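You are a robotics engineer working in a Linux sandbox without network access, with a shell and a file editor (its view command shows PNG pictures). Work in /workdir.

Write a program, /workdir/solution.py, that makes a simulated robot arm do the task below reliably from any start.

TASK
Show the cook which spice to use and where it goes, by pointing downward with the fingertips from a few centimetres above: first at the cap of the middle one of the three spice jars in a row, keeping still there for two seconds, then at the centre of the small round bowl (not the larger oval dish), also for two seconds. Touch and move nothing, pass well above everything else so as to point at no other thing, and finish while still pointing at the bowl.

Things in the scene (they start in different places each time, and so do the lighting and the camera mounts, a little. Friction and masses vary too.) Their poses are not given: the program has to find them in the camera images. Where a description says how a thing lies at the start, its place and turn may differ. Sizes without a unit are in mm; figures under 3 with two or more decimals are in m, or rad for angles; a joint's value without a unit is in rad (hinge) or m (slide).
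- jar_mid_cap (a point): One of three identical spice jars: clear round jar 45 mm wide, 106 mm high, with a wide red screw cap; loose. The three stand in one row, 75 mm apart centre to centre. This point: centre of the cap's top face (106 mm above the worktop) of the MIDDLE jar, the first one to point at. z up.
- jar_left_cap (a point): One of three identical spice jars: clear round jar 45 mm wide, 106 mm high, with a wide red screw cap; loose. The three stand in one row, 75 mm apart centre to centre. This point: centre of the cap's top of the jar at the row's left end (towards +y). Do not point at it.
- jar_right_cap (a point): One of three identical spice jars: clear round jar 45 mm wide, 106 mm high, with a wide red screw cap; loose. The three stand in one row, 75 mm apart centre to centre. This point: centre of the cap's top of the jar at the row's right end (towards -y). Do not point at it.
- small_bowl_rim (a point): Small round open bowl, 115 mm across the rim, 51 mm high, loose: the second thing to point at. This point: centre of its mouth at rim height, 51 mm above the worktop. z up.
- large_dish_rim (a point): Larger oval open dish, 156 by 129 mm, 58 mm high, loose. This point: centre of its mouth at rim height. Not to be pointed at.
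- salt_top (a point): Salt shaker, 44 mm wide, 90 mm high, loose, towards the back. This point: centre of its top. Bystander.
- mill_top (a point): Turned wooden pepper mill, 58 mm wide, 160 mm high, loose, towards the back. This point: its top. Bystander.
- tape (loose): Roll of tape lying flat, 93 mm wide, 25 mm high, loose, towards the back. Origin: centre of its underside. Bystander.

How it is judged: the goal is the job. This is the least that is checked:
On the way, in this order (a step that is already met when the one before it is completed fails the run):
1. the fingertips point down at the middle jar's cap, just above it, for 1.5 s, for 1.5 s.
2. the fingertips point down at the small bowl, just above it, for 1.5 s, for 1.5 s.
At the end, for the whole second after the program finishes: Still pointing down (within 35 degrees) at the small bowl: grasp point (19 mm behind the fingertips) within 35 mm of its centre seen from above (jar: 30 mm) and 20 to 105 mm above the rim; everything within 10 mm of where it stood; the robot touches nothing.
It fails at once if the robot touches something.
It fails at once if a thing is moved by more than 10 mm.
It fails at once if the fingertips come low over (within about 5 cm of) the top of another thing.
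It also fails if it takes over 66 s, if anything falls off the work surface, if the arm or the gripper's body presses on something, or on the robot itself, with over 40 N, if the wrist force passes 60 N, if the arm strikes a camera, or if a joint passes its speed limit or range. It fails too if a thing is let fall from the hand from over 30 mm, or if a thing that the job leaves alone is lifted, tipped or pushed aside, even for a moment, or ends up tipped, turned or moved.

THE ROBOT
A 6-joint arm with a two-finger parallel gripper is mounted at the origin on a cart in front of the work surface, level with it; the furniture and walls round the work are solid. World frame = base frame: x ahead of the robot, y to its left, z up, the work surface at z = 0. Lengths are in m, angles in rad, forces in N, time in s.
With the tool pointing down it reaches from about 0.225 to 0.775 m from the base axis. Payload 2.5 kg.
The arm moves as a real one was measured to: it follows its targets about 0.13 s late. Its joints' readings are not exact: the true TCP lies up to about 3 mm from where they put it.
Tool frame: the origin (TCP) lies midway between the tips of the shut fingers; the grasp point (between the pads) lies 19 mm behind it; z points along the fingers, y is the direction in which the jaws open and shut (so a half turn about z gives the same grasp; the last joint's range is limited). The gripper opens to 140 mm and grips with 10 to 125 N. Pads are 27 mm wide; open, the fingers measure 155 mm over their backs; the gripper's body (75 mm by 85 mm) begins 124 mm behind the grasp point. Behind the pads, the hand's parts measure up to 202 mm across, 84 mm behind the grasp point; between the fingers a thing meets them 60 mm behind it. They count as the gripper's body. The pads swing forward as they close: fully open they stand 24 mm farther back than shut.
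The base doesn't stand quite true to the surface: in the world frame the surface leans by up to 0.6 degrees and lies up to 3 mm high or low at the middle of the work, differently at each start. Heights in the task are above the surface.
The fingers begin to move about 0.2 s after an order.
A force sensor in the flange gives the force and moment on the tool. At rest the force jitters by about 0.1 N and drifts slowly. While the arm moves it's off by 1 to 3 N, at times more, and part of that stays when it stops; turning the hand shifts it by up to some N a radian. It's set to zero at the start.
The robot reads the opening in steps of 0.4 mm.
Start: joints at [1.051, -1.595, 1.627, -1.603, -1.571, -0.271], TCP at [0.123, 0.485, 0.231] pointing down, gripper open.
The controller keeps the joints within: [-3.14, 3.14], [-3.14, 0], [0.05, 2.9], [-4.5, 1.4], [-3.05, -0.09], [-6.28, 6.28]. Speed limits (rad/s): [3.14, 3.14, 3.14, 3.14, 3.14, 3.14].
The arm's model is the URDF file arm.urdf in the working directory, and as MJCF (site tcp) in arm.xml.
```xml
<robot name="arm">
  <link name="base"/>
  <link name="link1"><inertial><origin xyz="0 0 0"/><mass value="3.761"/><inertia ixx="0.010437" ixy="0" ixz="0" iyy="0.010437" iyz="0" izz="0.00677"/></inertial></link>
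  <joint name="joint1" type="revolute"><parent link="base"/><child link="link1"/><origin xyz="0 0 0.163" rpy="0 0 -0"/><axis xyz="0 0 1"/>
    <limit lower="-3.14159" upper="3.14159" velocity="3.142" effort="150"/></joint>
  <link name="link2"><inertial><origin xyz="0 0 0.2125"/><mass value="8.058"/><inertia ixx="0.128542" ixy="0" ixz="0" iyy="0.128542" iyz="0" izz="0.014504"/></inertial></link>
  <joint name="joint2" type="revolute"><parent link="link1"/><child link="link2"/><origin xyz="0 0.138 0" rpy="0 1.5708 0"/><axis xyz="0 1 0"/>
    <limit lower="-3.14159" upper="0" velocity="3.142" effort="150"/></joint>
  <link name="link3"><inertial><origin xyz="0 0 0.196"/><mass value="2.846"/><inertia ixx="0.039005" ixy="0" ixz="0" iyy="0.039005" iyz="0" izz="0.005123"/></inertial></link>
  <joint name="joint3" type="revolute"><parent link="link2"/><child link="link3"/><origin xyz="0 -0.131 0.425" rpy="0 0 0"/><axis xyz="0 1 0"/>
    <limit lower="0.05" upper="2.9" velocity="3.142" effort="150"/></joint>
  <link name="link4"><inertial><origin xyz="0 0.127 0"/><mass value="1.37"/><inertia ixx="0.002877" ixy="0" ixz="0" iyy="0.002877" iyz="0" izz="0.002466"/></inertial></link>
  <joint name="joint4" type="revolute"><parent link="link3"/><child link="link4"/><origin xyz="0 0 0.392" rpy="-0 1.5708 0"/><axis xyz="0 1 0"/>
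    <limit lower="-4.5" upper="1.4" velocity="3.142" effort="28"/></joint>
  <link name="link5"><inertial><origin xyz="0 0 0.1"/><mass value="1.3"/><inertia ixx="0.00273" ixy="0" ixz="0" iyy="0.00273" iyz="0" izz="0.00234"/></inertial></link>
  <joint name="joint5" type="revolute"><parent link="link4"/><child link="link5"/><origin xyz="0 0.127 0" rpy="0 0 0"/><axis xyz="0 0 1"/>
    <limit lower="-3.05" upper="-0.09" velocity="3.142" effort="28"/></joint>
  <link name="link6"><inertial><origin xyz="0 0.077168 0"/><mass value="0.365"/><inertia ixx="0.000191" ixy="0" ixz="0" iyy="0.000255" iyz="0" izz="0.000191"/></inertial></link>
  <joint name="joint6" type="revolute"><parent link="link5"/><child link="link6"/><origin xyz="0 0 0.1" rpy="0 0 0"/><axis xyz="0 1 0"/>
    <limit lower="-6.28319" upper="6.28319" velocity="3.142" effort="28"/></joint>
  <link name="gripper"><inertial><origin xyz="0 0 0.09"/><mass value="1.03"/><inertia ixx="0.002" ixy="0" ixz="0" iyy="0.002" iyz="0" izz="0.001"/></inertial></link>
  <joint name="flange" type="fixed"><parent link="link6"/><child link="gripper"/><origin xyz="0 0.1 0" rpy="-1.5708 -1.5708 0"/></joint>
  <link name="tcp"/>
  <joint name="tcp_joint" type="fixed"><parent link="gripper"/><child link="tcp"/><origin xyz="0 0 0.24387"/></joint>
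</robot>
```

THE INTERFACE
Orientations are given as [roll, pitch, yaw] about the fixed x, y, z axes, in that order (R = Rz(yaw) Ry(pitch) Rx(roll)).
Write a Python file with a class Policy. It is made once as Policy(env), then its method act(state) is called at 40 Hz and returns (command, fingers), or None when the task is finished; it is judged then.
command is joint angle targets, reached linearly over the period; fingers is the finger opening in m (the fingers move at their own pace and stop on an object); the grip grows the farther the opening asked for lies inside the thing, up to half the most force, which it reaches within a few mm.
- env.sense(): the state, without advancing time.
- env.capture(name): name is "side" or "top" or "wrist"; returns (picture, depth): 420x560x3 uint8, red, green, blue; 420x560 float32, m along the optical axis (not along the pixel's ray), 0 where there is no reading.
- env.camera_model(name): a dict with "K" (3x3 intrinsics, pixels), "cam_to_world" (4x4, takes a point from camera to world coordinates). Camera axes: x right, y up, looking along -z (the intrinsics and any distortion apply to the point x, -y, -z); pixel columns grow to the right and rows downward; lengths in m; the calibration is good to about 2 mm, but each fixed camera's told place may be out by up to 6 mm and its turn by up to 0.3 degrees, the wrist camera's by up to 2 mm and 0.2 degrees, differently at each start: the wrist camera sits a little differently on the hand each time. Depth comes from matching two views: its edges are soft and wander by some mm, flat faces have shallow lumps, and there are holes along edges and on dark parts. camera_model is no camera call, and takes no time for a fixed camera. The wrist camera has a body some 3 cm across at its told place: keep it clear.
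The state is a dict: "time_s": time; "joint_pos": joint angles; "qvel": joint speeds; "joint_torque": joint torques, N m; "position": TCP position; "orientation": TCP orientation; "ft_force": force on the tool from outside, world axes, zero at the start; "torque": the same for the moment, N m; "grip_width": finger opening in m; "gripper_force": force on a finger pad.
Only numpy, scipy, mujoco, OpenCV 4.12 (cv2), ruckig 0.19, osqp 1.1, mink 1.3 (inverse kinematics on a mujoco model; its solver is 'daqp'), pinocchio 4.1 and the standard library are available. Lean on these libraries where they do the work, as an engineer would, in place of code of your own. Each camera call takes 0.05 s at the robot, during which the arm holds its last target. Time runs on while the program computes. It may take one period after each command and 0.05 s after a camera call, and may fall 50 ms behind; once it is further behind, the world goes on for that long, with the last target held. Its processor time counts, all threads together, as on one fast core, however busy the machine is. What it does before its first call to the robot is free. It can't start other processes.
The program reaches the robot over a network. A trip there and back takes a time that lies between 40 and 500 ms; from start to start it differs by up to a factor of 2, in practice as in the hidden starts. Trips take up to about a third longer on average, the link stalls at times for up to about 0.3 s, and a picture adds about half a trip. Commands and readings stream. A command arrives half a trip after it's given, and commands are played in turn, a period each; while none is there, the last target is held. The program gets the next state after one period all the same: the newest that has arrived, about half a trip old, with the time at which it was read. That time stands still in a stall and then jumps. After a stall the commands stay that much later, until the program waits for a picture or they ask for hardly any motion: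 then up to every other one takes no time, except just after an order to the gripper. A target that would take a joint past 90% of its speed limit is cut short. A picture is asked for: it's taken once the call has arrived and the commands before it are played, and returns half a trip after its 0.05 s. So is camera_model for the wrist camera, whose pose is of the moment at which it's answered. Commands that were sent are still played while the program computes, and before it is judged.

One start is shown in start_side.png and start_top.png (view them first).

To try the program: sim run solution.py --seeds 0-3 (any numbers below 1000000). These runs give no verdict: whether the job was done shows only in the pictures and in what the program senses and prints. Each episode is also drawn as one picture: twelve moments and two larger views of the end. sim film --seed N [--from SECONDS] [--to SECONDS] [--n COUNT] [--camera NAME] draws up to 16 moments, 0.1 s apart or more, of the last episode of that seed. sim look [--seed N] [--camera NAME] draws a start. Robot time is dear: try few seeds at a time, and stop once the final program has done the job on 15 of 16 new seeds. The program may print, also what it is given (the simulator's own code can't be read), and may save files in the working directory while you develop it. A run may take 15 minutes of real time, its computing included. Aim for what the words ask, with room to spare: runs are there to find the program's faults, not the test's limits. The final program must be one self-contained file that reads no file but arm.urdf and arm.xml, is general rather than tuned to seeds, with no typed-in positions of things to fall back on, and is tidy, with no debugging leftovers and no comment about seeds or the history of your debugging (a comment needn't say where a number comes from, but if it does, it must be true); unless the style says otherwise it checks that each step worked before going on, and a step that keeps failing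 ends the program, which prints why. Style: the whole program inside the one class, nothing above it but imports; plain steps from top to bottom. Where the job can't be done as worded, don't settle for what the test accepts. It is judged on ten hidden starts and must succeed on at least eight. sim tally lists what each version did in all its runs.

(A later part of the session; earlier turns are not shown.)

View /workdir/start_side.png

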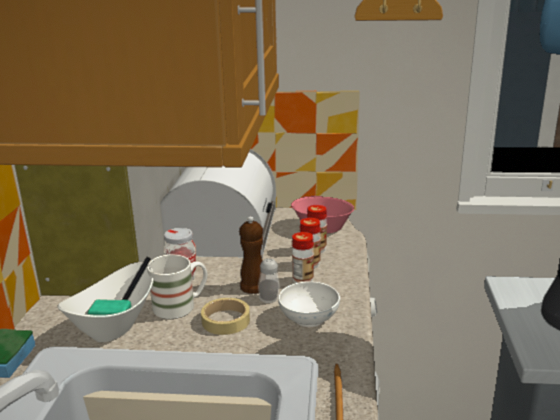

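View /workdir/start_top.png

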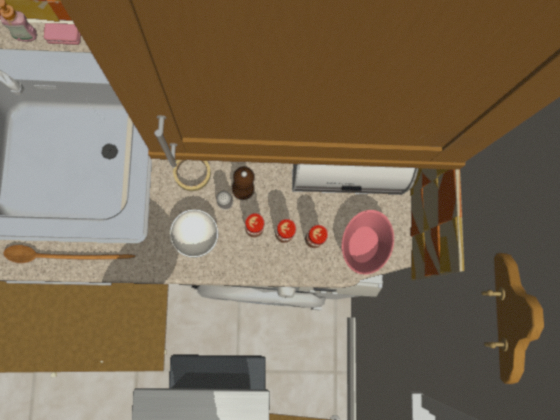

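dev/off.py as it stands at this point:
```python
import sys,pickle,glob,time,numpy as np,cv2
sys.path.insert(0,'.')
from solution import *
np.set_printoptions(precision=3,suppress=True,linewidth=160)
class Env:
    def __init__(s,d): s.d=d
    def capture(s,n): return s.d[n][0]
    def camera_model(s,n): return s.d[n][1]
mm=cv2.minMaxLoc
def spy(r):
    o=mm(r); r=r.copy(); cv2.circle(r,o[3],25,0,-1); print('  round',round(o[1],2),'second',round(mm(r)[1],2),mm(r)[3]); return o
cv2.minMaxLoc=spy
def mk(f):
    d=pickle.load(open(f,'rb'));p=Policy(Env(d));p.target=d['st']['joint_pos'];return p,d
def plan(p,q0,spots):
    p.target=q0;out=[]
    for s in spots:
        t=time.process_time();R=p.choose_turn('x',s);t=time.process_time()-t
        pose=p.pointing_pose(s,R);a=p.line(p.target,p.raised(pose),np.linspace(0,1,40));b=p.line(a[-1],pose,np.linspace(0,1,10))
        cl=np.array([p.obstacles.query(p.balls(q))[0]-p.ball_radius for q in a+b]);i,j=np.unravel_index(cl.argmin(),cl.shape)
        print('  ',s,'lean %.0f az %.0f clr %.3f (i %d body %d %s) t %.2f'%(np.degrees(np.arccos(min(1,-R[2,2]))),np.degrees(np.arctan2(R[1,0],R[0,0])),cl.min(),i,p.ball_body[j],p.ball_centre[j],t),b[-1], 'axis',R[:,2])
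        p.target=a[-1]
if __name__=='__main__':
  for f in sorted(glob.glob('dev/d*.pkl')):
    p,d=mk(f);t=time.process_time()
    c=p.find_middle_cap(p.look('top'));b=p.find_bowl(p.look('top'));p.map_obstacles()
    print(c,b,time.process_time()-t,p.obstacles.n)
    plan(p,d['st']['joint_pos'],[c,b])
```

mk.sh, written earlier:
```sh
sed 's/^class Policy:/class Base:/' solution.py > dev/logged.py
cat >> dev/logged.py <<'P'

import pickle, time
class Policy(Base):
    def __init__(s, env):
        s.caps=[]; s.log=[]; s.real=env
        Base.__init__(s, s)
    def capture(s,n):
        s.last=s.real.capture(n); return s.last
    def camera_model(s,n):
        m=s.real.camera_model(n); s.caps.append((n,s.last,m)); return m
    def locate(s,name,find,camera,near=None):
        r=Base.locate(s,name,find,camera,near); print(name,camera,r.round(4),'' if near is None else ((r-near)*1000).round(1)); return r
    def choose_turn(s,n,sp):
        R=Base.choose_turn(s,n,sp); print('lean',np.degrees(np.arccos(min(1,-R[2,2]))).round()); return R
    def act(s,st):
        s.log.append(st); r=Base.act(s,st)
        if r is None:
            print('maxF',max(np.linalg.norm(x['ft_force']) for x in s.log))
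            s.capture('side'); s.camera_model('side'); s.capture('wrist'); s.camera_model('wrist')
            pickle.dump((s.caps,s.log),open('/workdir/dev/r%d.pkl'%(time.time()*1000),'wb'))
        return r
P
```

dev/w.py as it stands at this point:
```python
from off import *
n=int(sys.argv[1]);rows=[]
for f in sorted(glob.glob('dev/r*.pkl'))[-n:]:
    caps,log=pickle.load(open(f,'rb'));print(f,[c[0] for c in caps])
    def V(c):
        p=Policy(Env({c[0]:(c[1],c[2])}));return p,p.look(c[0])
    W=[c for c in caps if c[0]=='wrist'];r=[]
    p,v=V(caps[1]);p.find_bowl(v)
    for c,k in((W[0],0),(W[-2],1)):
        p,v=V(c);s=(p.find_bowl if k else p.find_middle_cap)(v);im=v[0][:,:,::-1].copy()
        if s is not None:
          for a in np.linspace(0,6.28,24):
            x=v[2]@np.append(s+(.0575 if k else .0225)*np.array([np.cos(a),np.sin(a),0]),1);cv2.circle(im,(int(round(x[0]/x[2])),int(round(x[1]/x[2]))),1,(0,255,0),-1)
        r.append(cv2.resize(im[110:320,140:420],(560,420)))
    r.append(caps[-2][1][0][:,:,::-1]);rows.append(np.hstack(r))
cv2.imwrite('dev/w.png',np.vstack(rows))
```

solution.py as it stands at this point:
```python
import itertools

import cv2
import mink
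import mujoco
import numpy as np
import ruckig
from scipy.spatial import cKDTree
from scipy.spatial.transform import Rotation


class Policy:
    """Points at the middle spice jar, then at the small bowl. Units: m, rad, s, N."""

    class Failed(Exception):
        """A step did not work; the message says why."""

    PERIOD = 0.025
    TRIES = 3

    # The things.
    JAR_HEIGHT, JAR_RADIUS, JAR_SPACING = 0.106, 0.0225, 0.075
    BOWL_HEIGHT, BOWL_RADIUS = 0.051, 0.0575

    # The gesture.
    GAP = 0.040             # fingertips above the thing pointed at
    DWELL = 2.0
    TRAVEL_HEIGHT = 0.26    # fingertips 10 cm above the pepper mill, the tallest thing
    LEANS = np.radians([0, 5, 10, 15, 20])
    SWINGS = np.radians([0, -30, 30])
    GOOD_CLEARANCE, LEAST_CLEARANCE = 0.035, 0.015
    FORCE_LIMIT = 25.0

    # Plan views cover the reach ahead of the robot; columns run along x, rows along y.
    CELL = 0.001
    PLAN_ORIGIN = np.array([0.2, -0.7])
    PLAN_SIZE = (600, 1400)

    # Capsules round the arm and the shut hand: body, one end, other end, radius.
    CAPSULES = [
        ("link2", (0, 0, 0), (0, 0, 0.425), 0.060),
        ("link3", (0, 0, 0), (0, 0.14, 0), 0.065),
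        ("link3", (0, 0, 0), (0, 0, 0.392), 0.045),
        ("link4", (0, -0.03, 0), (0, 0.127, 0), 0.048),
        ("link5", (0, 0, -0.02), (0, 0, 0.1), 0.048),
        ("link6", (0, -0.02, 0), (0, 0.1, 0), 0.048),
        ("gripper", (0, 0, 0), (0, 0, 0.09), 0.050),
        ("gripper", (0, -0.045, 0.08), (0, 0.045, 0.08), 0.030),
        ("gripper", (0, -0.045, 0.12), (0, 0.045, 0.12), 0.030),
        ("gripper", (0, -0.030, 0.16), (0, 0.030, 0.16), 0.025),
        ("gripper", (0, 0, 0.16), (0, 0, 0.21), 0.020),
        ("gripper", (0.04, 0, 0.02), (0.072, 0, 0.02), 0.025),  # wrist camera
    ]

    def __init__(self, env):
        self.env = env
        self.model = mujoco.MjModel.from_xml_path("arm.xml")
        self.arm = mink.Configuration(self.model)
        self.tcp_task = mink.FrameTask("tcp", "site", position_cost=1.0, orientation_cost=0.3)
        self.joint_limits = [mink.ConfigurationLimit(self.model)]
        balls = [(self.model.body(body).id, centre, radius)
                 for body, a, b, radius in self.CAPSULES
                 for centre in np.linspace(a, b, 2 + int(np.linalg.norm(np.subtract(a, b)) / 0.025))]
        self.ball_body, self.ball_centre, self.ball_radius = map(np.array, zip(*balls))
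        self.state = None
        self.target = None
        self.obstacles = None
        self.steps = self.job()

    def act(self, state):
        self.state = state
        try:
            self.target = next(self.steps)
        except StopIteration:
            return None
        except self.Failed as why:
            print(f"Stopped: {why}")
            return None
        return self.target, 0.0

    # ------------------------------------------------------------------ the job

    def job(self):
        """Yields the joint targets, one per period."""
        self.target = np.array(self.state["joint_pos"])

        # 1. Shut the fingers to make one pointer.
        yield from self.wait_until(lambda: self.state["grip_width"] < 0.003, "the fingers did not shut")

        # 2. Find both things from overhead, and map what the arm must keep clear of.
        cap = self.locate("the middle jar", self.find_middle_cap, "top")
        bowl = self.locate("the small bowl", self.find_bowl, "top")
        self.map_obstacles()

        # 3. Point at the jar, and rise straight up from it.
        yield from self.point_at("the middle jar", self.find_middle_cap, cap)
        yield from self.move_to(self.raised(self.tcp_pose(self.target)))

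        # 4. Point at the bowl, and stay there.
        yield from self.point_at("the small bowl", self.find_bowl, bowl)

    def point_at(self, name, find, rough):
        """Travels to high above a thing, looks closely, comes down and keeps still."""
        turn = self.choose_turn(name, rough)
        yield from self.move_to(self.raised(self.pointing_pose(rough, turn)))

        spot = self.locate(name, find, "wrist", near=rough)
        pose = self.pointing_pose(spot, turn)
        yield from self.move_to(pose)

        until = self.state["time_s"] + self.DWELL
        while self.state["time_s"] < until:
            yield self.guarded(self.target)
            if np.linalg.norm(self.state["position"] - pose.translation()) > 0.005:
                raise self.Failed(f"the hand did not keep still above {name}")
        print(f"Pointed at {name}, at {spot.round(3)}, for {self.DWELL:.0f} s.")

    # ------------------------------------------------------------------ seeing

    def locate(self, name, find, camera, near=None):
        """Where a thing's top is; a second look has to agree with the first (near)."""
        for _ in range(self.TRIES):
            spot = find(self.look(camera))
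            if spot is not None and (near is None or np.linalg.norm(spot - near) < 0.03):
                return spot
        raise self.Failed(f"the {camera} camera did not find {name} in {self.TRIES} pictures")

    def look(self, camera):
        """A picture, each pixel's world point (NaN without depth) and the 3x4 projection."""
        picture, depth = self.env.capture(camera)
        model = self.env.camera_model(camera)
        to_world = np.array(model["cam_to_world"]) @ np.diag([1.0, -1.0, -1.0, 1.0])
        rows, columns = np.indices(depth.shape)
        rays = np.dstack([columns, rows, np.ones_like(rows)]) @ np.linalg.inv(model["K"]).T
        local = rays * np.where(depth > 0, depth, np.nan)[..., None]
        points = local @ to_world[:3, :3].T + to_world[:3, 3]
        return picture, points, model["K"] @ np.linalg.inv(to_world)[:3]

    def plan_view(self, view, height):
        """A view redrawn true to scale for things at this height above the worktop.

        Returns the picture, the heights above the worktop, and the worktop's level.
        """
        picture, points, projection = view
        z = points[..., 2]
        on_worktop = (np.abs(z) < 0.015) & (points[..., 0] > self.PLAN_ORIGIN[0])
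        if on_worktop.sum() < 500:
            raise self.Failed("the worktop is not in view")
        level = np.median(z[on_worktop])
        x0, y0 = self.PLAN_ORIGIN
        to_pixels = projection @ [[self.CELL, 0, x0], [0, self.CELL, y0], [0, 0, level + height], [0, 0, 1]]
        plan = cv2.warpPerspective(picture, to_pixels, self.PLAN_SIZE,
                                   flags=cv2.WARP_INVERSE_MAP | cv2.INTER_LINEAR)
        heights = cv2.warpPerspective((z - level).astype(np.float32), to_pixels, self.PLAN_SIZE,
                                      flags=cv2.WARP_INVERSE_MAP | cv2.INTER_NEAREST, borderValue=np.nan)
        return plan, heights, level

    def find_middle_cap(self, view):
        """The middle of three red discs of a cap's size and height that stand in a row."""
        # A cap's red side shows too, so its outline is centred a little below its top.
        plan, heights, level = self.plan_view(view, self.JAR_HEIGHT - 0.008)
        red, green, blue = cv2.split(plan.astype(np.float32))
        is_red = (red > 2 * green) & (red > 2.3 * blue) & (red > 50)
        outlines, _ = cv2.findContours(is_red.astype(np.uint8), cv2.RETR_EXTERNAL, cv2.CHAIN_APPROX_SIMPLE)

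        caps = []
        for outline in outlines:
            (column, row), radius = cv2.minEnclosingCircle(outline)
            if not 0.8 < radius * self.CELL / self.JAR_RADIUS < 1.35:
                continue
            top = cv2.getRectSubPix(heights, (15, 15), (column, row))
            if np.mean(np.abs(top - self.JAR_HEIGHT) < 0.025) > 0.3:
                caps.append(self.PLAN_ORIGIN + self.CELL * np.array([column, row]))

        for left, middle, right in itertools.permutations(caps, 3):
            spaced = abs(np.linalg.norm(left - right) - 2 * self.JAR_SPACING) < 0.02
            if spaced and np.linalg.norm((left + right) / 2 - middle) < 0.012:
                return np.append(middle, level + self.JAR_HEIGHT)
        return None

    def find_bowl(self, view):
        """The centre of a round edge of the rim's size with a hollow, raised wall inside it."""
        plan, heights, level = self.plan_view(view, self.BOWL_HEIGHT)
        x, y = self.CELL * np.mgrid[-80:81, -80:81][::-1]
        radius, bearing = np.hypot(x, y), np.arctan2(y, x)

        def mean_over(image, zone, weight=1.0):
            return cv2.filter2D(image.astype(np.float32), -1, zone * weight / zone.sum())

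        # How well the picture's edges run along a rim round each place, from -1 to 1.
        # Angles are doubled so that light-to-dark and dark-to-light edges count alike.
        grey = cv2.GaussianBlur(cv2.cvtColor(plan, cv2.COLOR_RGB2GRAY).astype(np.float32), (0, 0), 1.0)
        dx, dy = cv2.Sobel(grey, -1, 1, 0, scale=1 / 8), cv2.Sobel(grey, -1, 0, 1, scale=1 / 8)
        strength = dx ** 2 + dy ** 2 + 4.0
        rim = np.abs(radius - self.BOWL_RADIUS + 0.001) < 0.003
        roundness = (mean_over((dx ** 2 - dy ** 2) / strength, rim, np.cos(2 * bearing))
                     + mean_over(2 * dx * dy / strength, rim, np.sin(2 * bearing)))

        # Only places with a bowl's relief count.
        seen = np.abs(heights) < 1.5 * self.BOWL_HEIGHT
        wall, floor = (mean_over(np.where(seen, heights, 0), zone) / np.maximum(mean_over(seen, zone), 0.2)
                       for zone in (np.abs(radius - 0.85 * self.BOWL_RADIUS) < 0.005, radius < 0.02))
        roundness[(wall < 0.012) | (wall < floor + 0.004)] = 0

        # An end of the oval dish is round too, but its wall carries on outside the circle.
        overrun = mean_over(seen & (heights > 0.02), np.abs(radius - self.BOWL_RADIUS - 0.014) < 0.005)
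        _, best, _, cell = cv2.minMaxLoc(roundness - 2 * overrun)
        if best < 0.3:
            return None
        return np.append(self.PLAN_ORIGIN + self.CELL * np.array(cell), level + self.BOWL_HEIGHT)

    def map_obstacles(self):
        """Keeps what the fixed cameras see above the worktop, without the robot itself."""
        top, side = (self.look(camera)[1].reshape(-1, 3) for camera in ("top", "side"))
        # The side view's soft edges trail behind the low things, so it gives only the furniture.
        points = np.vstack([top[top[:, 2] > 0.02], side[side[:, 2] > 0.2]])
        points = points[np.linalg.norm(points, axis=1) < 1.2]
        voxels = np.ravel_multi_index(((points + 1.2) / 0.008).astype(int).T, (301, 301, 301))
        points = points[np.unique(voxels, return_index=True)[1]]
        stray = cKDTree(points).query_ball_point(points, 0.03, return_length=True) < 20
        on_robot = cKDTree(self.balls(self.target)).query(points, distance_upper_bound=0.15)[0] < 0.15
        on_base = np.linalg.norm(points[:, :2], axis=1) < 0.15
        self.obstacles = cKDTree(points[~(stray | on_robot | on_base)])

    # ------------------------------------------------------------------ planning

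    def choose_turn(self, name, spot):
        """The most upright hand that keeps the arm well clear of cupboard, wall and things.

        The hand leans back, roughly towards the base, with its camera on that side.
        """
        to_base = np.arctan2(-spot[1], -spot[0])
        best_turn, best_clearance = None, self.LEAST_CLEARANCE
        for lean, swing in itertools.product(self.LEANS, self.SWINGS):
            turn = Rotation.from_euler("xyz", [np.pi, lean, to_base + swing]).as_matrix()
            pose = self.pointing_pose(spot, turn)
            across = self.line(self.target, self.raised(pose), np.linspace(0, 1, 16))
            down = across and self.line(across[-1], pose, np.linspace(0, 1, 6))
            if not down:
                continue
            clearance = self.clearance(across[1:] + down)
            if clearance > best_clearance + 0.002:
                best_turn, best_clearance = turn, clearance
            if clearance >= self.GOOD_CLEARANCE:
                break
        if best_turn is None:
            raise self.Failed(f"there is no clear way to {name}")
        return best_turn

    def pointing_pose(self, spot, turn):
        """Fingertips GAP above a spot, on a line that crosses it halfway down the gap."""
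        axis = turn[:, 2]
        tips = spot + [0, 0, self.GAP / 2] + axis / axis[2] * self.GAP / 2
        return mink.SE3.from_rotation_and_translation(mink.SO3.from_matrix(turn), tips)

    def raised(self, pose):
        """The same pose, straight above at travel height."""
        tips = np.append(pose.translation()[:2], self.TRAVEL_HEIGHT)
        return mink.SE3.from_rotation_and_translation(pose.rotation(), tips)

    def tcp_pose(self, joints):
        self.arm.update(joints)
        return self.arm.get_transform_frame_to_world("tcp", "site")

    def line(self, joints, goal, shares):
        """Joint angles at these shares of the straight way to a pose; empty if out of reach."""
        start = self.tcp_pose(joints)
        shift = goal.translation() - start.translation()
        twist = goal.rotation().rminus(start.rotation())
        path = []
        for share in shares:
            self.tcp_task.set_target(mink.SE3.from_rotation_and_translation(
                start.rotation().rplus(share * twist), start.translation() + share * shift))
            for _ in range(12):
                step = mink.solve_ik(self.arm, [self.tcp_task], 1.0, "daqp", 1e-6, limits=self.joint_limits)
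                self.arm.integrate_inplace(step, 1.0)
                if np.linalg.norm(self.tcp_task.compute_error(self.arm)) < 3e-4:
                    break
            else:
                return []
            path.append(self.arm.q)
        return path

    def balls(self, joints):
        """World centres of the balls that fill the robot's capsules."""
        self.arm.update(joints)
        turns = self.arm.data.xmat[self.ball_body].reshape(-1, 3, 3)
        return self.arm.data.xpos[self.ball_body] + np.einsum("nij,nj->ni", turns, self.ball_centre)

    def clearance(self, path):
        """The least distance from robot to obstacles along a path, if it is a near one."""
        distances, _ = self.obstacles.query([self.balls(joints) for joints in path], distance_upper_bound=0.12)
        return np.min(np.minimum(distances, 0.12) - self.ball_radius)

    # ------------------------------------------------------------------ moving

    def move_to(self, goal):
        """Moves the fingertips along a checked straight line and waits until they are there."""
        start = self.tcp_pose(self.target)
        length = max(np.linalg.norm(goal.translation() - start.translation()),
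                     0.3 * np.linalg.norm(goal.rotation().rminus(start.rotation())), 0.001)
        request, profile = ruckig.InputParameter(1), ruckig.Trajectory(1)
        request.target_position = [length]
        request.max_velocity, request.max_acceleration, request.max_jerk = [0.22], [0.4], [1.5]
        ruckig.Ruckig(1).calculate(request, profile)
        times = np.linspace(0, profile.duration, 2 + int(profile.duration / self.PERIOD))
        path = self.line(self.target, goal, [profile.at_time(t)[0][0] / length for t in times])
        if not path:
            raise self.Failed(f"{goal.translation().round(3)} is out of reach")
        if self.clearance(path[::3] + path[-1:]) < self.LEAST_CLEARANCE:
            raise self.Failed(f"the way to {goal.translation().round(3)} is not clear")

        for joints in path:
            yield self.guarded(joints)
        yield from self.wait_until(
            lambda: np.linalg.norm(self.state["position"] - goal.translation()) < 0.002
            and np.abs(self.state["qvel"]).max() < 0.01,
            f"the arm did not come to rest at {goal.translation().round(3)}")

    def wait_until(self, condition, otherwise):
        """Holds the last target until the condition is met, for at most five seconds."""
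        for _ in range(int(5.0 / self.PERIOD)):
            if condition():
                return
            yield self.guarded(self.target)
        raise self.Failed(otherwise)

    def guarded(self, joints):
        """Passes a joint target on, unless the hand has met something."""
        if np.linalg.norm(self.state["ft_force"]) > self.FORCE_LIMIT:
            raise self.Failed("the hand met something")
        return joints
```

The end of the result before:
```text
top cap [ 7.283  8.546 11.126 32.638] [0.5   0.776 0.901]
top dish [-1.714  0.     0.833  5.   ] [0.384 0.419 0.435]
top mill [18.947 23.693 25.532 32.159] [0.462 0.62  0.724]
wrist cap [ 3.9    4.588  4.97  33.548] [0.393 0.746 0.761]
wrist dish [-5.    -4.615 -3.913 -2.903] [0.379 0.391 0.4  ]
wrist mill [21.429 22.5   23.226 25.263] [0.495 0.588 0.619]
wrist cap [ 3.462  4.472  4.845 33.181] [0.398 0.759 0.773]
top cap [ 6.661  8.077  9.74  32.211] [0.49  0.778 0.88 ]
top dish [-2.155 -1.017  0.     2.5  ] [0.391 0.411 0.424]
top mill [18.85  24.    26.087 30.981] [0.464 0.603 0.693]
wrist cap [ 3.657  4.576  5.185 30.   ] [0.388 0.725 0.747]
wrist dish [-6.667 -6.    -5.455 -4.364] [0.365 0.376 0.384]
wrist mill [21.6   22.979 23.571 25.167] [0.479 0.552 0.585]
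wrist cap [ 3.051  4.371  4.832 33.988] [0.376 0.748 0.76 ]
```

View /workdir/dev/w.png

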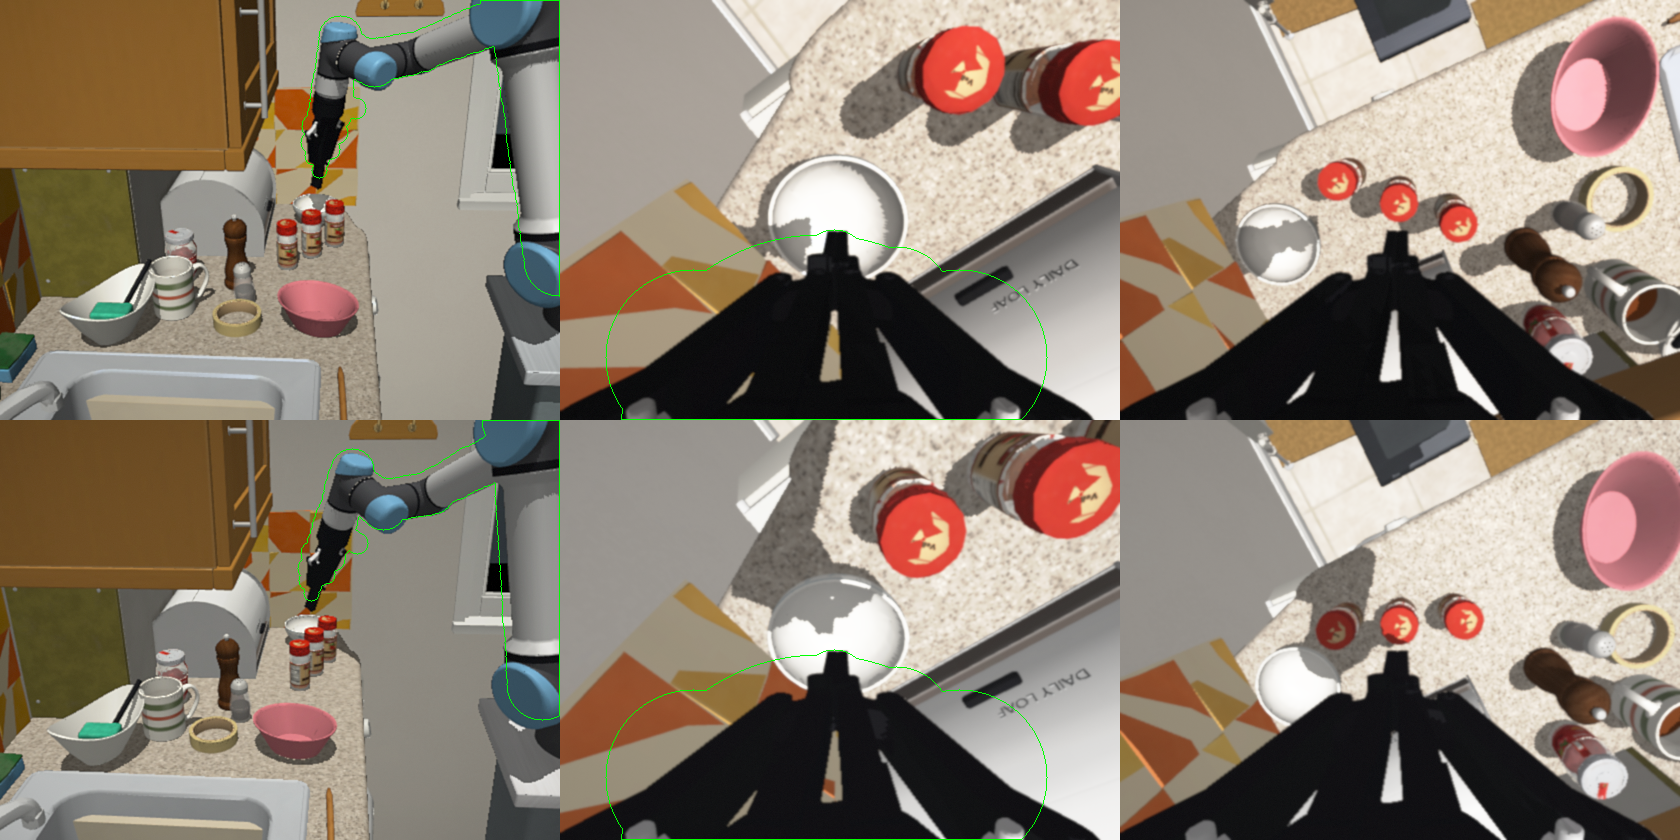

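```bash
cd /workdir; python3 - <<'E'
s=open('solution.py').read()
s=s.replace('''        red, green, blue = cv2.split(plan.astype(np.float32))
        is_red = (red > 2 * green) & (red > 2.3 * blue) & (red > 50)
''','''        hue, saturation, value = cv2.split(cv2.cvtColor(plan.astype(np.float32), cv2.COLOR_RGB2HSV))
        is_red = ((hue < 15) | (hue > 350)) & (saturation > 0.57) & (value > 50)
''')
s=s.replace('''        strength = dx ** 2 + dy ** 2 + 4.0
''','''        tall = cv2.dilate((heights > 0.15).astype(np.uint8), np.ones((15, 15))) > 0
        dx[tall] = dy[tall] = 0
        strength = dx ** 2 + dy ** 2 + 4.0
''')
open('solution.py','w').write(s)
E
python3 dev/off.py | grep -v lean; python3 dev/w.py 2; sh dev/mk.sh; sim run dev/logged.py --seeds 4-9;  python3 dev/w.py 6
```

View /workdir/dev/w.png

```text
  round 0.6 second 0.17 (484, 727)
[ 0.515 -0.142  0.11 ] [0.519 0.051 0.055] 0.39263485600000003 25938
  round 0.72 second 0.29 (462, 726)
[ 0.53  -0.229  0.106] [ 0.527 -0.413  0.051] 0.29722023 25170
  round 0.55 second 0.19 (479, 627)
[ 0.506 -0.253  0.112] [ 0.53  -0.421  0.057] 0.3116155100000002 25773
  round 0.71 second 0.14 (291, 310)
[ 0.509 -0.124  0.106] [0.525 0.059 0.051] 0.322604224 26861
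dev/r1799214373060.pkl ['top', 'top', 'top', 'side', 'wrist', 'wrist', 'side', 'wrist']
  round 0.71 second 0.23 (461, 725)
  round 0.83 second 0.14 (329, 507)
dev/r1799214375156.pkl ['top', 'top', 'top', 'side', 'wrist', 'wrist', 'side', 'wrist']
  round 0.54 second 0.19 (474, 630)
  round 0.68 second 0.14 (338, 447)
seed 4: ran (24.58 s, 0.84 s of it while the program computed)
  peaks (forces smoothed over 0.04 s; joint_speed as a share of its limit): {'wrist_N': 1.67, 'joint_speed': 0.33}
  printed:
    the middle jar top [ 0.524  -0.2145  0.108 ] 
    the small bowl top [0.489  0.025  0.0531] 
    lean 0.0
    the middle jar wrist [ 0.5339 -0.218   0.1062] [ 9.9 -3.5 -1.9]
    Pointed at the middle jar, at [ 0.534 -0.218  0.106], for 2 s.
    lean 10.0
    the small bowl wrist [0.501  0.03   0.0522] [12.   5.  -0.9]
    Pointed at the small bowl, at [0.501 0.03  0.052], for 2 s.
    maxF 5.697479636672091
seed 5: ran (23.38 s, 0.68 s of it while the program computed)
  peaks (forces smoothed over 0.04 s; joint_speed as a share of its limit): {'wrist_N': 1.4, 'joint_speed': 0.36}
  printed:
    the middle jar top [ 0.4576 -0.1552  0.1045] 
    the small bowl top [ 0.536  -0.404   0.0494] 
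    lean 0.0
    the middle jar wrist [ 0.46   -0.1545  0.1064] [2.4 0.7 1.9]
    Pointed at the middle jar, at [ 0.46  -0.154  0.106], for 2 s.
    lean 10.0
    the small bowl wrist [ 0.54   -0.403   0.0487] [ 4.   1.  -0.7]
    Pointed at the small bowl, at [ 0.54  -0.403  0.049], for 2 s.
    maxF 4.703790390761709
seed 6: ran (23.31 s, 0.76 s of it while the program computed)
  peaks (forces smoothed over 0.04 s; joint_speed as a share of its limit): {'wrist_N': 1.81, 'joint_speed': 0.33}
  printed:
    the middle jar top [ 0.5321 -0.1462  0.1051] 
    the small bowl top [ 0.551  -0.329   0.0498] 
    lean 5.0
    the middle jar wrist [ 0.5334 -0.1424  0.111 ] [1.3 3.8 5.9]
    Pointed at the middle jar, at [ 0.533 -0.142  0.111], for 2 s.
    lean 5.0
    the small bowl wrist [ 0.542  -0.326   0.0551] [-9.   3.   5.3]
    Pointed at the small bowl, at [ 0.542 -0.326  0.055], for 2 s.
    maxF 6.362959053967411
seed 7: ran (22.4 s, 0.57 s of it while the program computed)
  peaks (forces smoothed over 0.04 s; joint_speed as a share of its limit): {'wrist_N': 0.88, 'joint_speed': 0.35}
  printed:
    the middle jar top [ 0.5112 -0.1195  0.1073] 
    the small bowl top [0.485  0.055  0.0524] 
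    lean 0.0
    the middle jar wrist [ 0.5123 -0.1204  0.1076] [ 1.1 -0.9  0.3]
    Pointed at the middle jar, at [ 0.512 -0.12   0.108], for 2 s.
    lean 0.0
    the small bowl wrist [0.493  0.062  0.0526] [8.  7.  0.2]
    Pointed at the small bowl, at [0.493 0.062 0.053], for 2 s.
    maxF 4.214814864002874
seed 8: ran (23.05 s, 0.53 s of it while the program computed)
  peaks (forces smoothed over 0.04 s; joint_speed as a share of its limit): {'wrist_N': 1.8, 'joint_speed': 0.33}
  printed:
    the middle jar top [ 0.5414 -0.1338  0.1045] 
    the small bowl top [0.483  0.045  0.0497] 
    lean 10.0
    the middle jar wrist [ 0.5445 -0.1315  0.1066] [3.1 2.3 2.1]
    Pointed at the middle jar, at [ 0.544 -0.131  0.107], for 2 s.
    lean 0.0
    the small bowl wrist [0.49   0.055  0.0515] [ 7.  10.   1.9]
    Pointed at the small bowl, at [0.49  0.055 0.052], for 2 s.
    maxF 8.040060918378227
seed 9: ran (23.51 s, 0.62 s of it while the program computed)
  peaks (forces smoothed over 0.04 s; joint_speed as a share of its limit): {'wrist_N': 0.87, 'joint_speed': 0.33}
  printed:
    the middle jar top [ 0.5614 -0.1375  0.1006] 
    the small bowl top [ 0.535  -0.322   0.0453] 
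    lean 10.0
    the middle jar wrist [ 0.5575 -0.1383  0.1065] [-3.9 -0.9  5.9]
    Pointed at the middle jar, at [ 0.558 -0.138  0.107], for 2 s.
    lean 0.0
    the small bowl wrist [ 0.53   -0.323   0.0512] [-5.  -1.   5.9]
    Pointed at the small bowl, at [ 0.53  -0.323  0.051], for 2 s.
    maxF 5.568526379393598
seed 4 drawn, picture: /workdir/pics/film_12_4.png
seed 5 drawn, picture: /workdir/pics/film_12_5.png
seed 6 drawn, picture: /workdir/pics/film_12_6.png
seed 7 drawn, picture: /workdir/pics/film_12_7.png
seed 8 drawn, picture: /workdir/pics/film_12_8.png
seed 9 drawn, picture: /workdir/pics/film_12_9.png
6 run
dev/r1799214462542.pkl ['top', 'top', 'top', 'side', 'wrist', 'wrist', 'side', 'wrist']
  round 0.59 second 0.11 (503, 600)
  round 0.57 second 0.18 (290, 561)
dev/r1799214463337.pkl ['top', 'top', 'top', 'side', 'wrist', 'wrist', 'side', 'wrist']
  round 0.78 second 0.15 (481, 548)
  round 0.6 second 0.13 (229, 487)
dev/r1799214464648.pkl ['top', 'top', 'top', 'side', 'wrist', 'wrist', 'side', 'wrist']
  round 0.72 second 0.14 (474, 727)
  round 0.62 second 0.21 (348, 526)
dev/r1799214465135.pkl ['top', 'top', 'top', 'side', 'wrist', 'wrist', 'side', 'wrist']
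  round 0.71 second 0.18 (480, 732)
  round 0.59 second 0.26 (444, 594)
dev/r1799214490972.pkl ['top', 'top', 'top', 'side', 'wrist', 'wrist', 'side', 'wrist']
  round 0.71 second 0.11 (350, 347)
  round 0.52 second 0.17 (327, 543)
dev/r1799214493220.pkl ['top', 'top', 'top', 'side', 'wrist', 'wrist', 'side', 'wrist']
  round 0.77 second 0.13 (306, 769)
  round 0.53 second 0.3 (437, 664)
```

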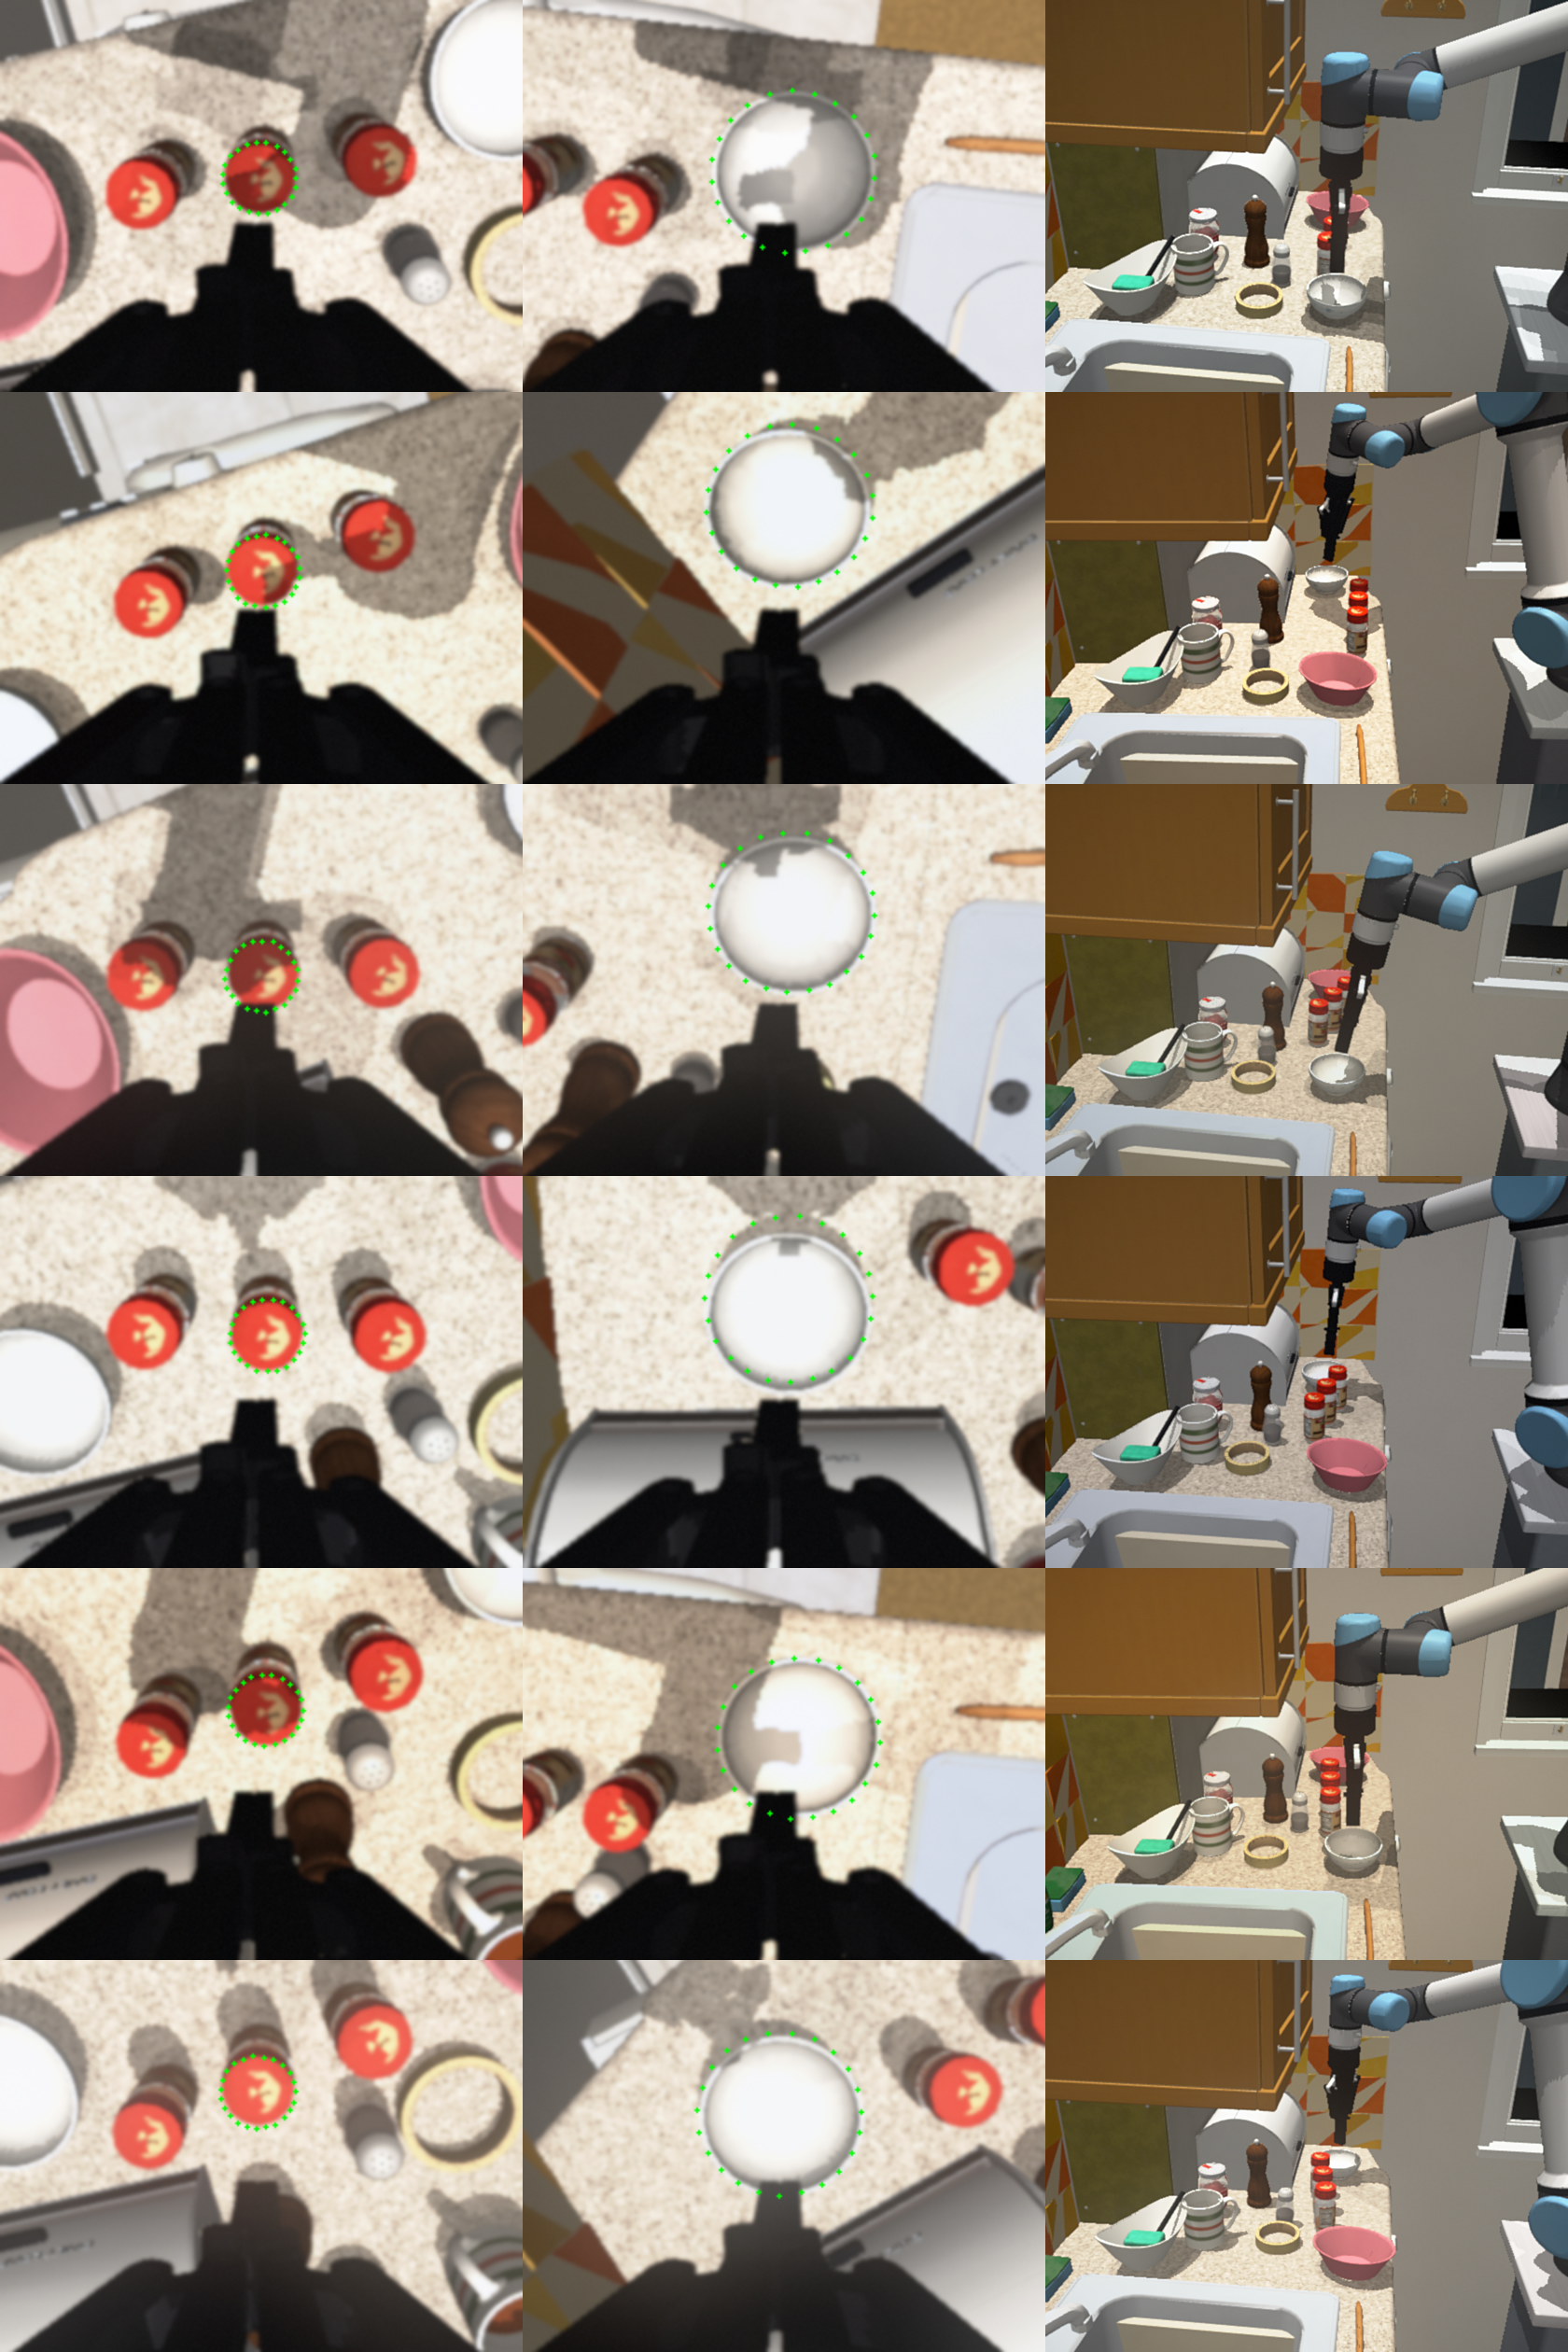

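```bash
cd /workdir; cat > dev/t.py <<'E'
from off import *
import solution
src=open('solution.py').read()
cv2.minMaxLoc=mm
data=[pickle.load(open(f,'rb'))[0] for f in sorted(glob.glob('dev/r*.pkl'))]
for off,w in((.001,.003),(.003,.003),(.004,.003),(.003,.004),(.005,.003)):
    ns={};exec(src.replace('BOWL_RADIUS + 0.001) < 0.003',f'BOWL_RADIUS + {off}) < {w}').replace('        if best < 0.3','        self.best=best\n        if best < 0.3'),ns);print(off,w)
    for caps in data:
        o=[]
        for c in(caps[1],caps[5]):
            p=ns['Policy'](Env({c[0]:(c[1],c[2])}));o+=[p.find_bowl(p.look(c[0])),round(p.best,2)]
        print('  ',o[1],o[3],o[2],((o[2]-o[0])*1000).round())
for caps in data:
  for c in (caps[0],caps[4]):
    p=Policy(Env({c[0]:(c[1],c[2])}));pl,h,l=p.plan_view(p.look(c[0]),.098);H,S,V=cv2.split(cv2.cvtColor(pl.astype(np.float32),cv2.COLOR_RGB2HSV))
    red=(H<15)|(H>350);k=red&(abs(h-.106)<.02)&(S>.2);k2=red&(abs(h-.035)<.02)&(S>.2)
    print(c[0],k.sum(),np.percentile(S[k],[10,50,90]),np.percentile(((H+180)%360-180)[k],[10,50,90]),np.percentile(S[k2],[50,90]))
E
python3 dev/t.py
```

```text
0.001 0.003
   0.71 0.83 [ 0.527 -0.412  0.05 ] [ 0.  1. -1.]
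   0.54 0.68 [ 0.53  -0.423  0.054] [ 0. -1. -3.]
   0.59 0.57 [0.493 0.062 0.053] [8. 7. 0.]
   0.78 0.6 [ 0.54  -0.403  0.049] [ 4.  1. -1.]
   0.72 0.62 [0.501 0.03  0.052] [12.  5. -1.]
   0.71 0.59 [ 0.542 -0.326  0.055] [-9.  3.  5.]
   0.71 0.52 [0.49  0.055 0.052] [ 7. 10.  2.]
   0.77 0.53 [ 0.53  -0.323  0.051] [-5. -1.  6.]
0.003 0.003
   0.73 0.86 [ 0.526 -0.413  0.05 ] [ 1. -1. -1.]
   0.55 0.71 [ 0.527 -0.422  0.054] [-1. -1. -3.]
   0.6 0.63 [0.492 0.063 0.053] [0. 4. 0.]
   0.8 0.76 [ 0.541 -0.405  0.049] [ 4.  0. -1.]
   0.71 0.74 [0.502 0.03  0.052] [14. -1. -1.]
   0.7 0.72 [ 0.551 -0.327  0.055] [1. 4. 5.]
   0.71 0.66 [0.49  0.055 0.052] [ 9. 10.  2.]
   0.74 0.62 [ 0.53  -0.323  0.051] [-5.  1.  6.]
0.004 0.003
   0.69 0.84 [ 0.525 -0.412  0.05 ] [ 1.  1. -1.]
   0.54 0.71 [ 0.525 -0.422  0.054] [-3. -2. -3.]
   0.62 0.65 [0.495 0.063 0.053] [2. 0. 0.]
   0.77 0.77 [ 0.541 -0.406  0.049] [ 4.  1. -1.]
   0.74 0.75 [0.501 0.031 0.052] [12.  0. -1.]
   0.7 0.76 [ 0.549 -0.326  0.055] [2. 6. 5.]
   0.71 0.68 [0.49  0.056 0.052] [9. 8. 2.]
   0.73 0.64 [ 0.529 -0.322  0.051] [-3.  2.  6.]
0.003 0.004
   0.68 0.83 [ 0.527 -0.411  0.05 ] [ 3.  1. -1.]
   0.53 0.67 [ 0.527 -0.422  0.054] [-1. -4. -3.]
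   0.6 0.61 [0.493 0.064 0.053] [4. 7. 0.]
   0.77 0.69 [ 0.539 -0.405  0.049] [ 4.  0. -1.]
   0.7 0.69 [0.502 0.029 0.052] [13.  2. -1.]
   0.68 0.68 [ 0.549 -0.325  0.055] [0. 5. 5.]
   0.71 0.63 [0.49  0.054 0.052] [7. 8. 2.]
   0.72 0.58 [ 0.531 -0.321  0.051] [-3.  2.  6.]
0.005 0.003
   0.7 0.84 [ 0.527 -0.409  0.05 ] [ 5.  3. -1.]
   0.54 0.71 [ 0.525 -0.422  0.054] [-3. -6. -3.]
   0.69 0.66 [0.497 0.062 0.053] [ 3. -1.  0.]
   0.79 0.79 [ 0.542 -0.407  0.049] [ 3. -7. -1.]
   0.75 0.76 [0.505 0.032 0.052] [16.  1. -1.]
   0.72 0.79 [ 0.548 -0.327  0.055] [2. 5. 5.]
   0.75 0.69 [0.49  0.056 0.052] [3. 0. 2.]
   0.77 0.67 [ 0.534 -0.323  0.051] [3. 1. 6.]
top 2340 [0.737 0.853 0.888] [ 7.5    8.675 12.414] [0.417 0.431]
wrist 4089 [0.561 0.746 0.758] [3.905 4.884 8.354] [0.391 0.402]
top 2545 [0.692 0.816 0.866] [ 7.2    8.516 12.537] [0.408 0.418]
wrist 4329 [0.486 0.725 0.743] [3.529 4.97  8.238] [0.376 0.387]
top 2332 [0.733 0.851 0.897] [ 7.412  8.757 12.075] [0.414 0.424]
wrist 3965 [0.593 0.75  0.768] [3.986 4.898 8.491] [0.397 0.403]
top 2298 [0.739 0.847 0.878] [ 8.387  9.73  12.558] [0.442 0.452]
wrist 3746 [0.643 0.749 0.771] [4.416 5.313 9.114] [0.407 0.413]
top 2113 [0.742 0.849 0.884] [ 8.199  9.552 12.632] [0.416 0.425]
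wrist 4037 [0.5   0.664 0.715] [4.615 5.455 9.767] [0.396 0.401]
top 2134 [0.629 0.698 0.724] [ 6.475  7.556 12.093] [0.369 0.388]
wrist 3978 [0.609 0.743 0.759] [4.167 5.091 8.852] [0.389 0.394]
top 2374 [0.75  0.861 0.898] [ 8.38   9.73  12.632] [0.465 0.474]
wrist 4073 [0.655 0.761 0.779] [3.75  4.8   8.798] [0.427 0.431]
top 2157 [0.738 0.857 0.9  ] [ 7.934  9.184 12.5  ] [0.417 0.426]
wrist 3991 [0.455 0.644 0.66 ] [5.    5.806 9.931] [0.388 0.398]
```

```bash
cd /workdir; python3 - <<'E'
s=open('solution.py').read()
s=s.replace('''        is_red = ((hue < 15) | (hue > 350)) & (saturation > 0.57) & (value > 50)
''','''        reddish = ((hue < 16) | (hue > 350)) & (saturation > 0.3) & (value > 40)
        at_cap_height = np.abs(heights - self.JAR_HEIGHT) < 0.025
        if not np.any(reddish & at_cap_height):
            return None
        # Glare washes colours out, so the caps themselves set how strong the red must be.
        is_red = reddish & (saturation > 0.75 * np.median(saturation[reddish & at_cap_height]))
''')
s=s.replace('''            top = cv2.getRectSubPix(heights, (15, 15), (column, row))
            if np.mean(np.abs(top - self.JAR_HEIGHT) < 0.025) > 0.3:
''','''            if cv2.getRectSubPix(at_cap_height.astype(np.float32), (15, 15), (column, row)).mean() > 0.3:
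''')
s=s.replace('''        rim = np.abs(radius - self.BOWL_RADIUS + 0.001) < 0.003
''','''        rim = (radius > self.BOWL_RADIUS - 0.0065) & (radius < self.BOWL_RADIUS - 0.0005)
''')
s=s.replace('''        # Angles are doubled so that light-to-dark and dark-to-light edges count alike.
''','''        # Angles are doubled so that light-to-dark and dark-to-light edges count alike;
        # the edges of the cupboard and other tall things are left out.
''')
open('solution.py','w').write(s)
E
cat > dev/x.py <<'E'
from off import *
cv2.minMaxLoc=mm
for f in sorted(glob.glob('dev/r*.pkl')):
    caps,log=pickle.load(open(f,'rb'));o=[]
    for c,k in((caps[0],0),(caps[4],0),(caps[1],1),(caps[5],1)):
        p=Policy(Env({c[0]:(c[1],c[2])}));o.append((p.find_bowl if k else p.find_middle_cap)(p.look(c[0])))
    print(o[1],((o[1]-o[0])*1e3).round(),o[3],((o[3]-o[2])*1e3).round())
    t=np.array([s['time_s'] for s in log]);P=np.array([s['position'] for s in log])
    for g in (o[1],o[3]):
        k=np.linalg.norm(P-g-[0,0,.04],axis=1)<.012;ref=P[k][k.sum()//2];k=np.linalg.norm(P-ref,axis=1)<.002;print('    still %.2f s'%np.ptp(t[k]),end='')
    print()
p=Policy(Env({c[0]:(c[1],c[2]) for c in caps[:4]}));p.target=log[0]['joint_pos'];p.map_obstacles()
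p.obstacles=cKDTree(p.obstacles.data[p.obstacles.data[:,2]>.13])
for j,b in(((.58,-.1),(.56,-.435)),((.58,-.27),(.57,.06)),((.44,-.08),(.47,-.435)),((.57,-.05),(.57,.03)),((.45,-.3),(.45,.1))):
    plan(p,log[0]['joint_pos'],[np.array([*j,.106]),np.array([*b,.051])])
E
python3 dev/x.py
```

```text
[ 0.53  -0.231  0.106] [-1. -1. -0.] [ 0.525 -0.412  0.05 ] [ 1.  0. -1.]
    still 2.74 s    still 2.23 s
[ 0.507 -0.255  0.109] [ 1. -1. -2.] [ 0.525 -0.422  0.054] [-3. -2. -3.]
    still 2.82 s    still 2.16 s
[ 0.512 -0.12   0.108] [ 1. -1.  0.] [0.494 0.064 0.053] [6. 8. 0.]
    still 2.76 s    still 2.18 s
[ 0.46  -0.154  0.106] [3. 1. 2.] [ 0.541 -0.405  0.049] [ 4.  1. -1.]
    still 2.71 s    still 2.17 s
[ 0.533 -0.218  0.106] [ 9. -4. -2.] [0.502 0.031 0.052] [13.  0. -1.]
    still 2.77 s    still 2.16 s
[ 0.534 -0.142  0.111] [1. 4. 6.] [ 0.55  -0.326  0.055] [3. 6. 5.]
    still 2.72 s    still 2.13 s
[ 0.544 -0.131  0.107] [3. 2. 2.] [0.49  0.054 0.052] [9. 7. 2.]
    still 2.71 s    still 2.36 s
[ 0.557 -0.138  0.107] [-4. -0.  6.] [ 0.53  -0.323  0.051] [-3.  0.  6.]
    still 2.73 s    still 2.13 s
   [ 0.58  -0.1    0.106] lean 15 az 170 clr 0.038 (i 45 body 7 [0.   0.   0.09]) t 0.09 [-0.445 -1.546  1.897 -2.174 -1.501 -3.407] axis [ 0.255 -0.044 -0.966]
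   [ 0.56  -0.435  0.051] lean 20 az 142 clr 0.029 (i 46 body 7 [ 0.    -0.045  0.12 ]) t 0.24 [-0.892 -1.26   1.757 -2.408 -1.492 -3.36 ] axis [ 0.27 -0.21 -0.94]
   [ 0.58  -0.27   0.106] lean 15 az -175 clr 0.039 (i 45 body 7 [0.   0.   0.09]) t 0.12 [-0.762 -1.4    1.714 -2.06  -1.375 -3.974] axis [ 0.258  0.023 -0.966]
   [0.57  0.06  0.051] lean 20 az -174 clr 0.036 (i 35 body 7 [0.   0.   0.09]) t 0.15 [-0.199 -1.57   2.126 -2.46  -1.468 -3.428] axis [ 0.34   0.036 -0.94 ]
   [ 0.44  -0.08   0.106] lean 0 az 170 clr 0.130 (i 39 body 7 [0.    0.    0.022]) t 0.01 [-0.484 -1.698  1.942 -1.815 -1.571 -3.446] axis [ 0.  0. -1.]
   [ 0.47  -0.435  0.051] lean 10 az 107 clr 0.042 (i 43 body 4 [ 0.   -0.03  0.  ]) t 0.14 [-0.923 -1.299  1.717 -2.153 -1.63  -2.799] axis [ 0.051 -0.166 -0.985]
   [ 0.57  -0.05   0.106] lean 15 az 175 clr 0.041 (i 39 body 7 [0.    0.045 0.12 ]) t 0.09 [-0.372 -1.586  1.937 -2.173 -1.498 -3.417] axis [ 0.258 -0.023 -0.966]
   [0.57  0.03  0.051] lean 20 az -177 clr 0.036 (i 28 body 7 [0.   0.   0.09]) t 0.15 [-0.253 -1.576  2.131 -2.46  -1.468 -3.429] axis [ 0.342  0.018 -0.94 ]
   [ 0.45  -0.3    0.106] lean 0 az 146 clr 0.100 (i 46 body 4 [ 0.   -0.03  0.  ]) t 0.01 [-0.838 -1.468  1.715 -1.818 -1.571 -3.392] axis [ 0.  0. -1.]
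   [0.45  0.1   0.051] lean 0 az -167 clr 0.097 (i 32 body 7 [0.   0.   0.09]) t 0.01 [-0.076 -1.618  2.018 -1.971 -1.571 -3.437] axis [-0.  0. -1.]
```

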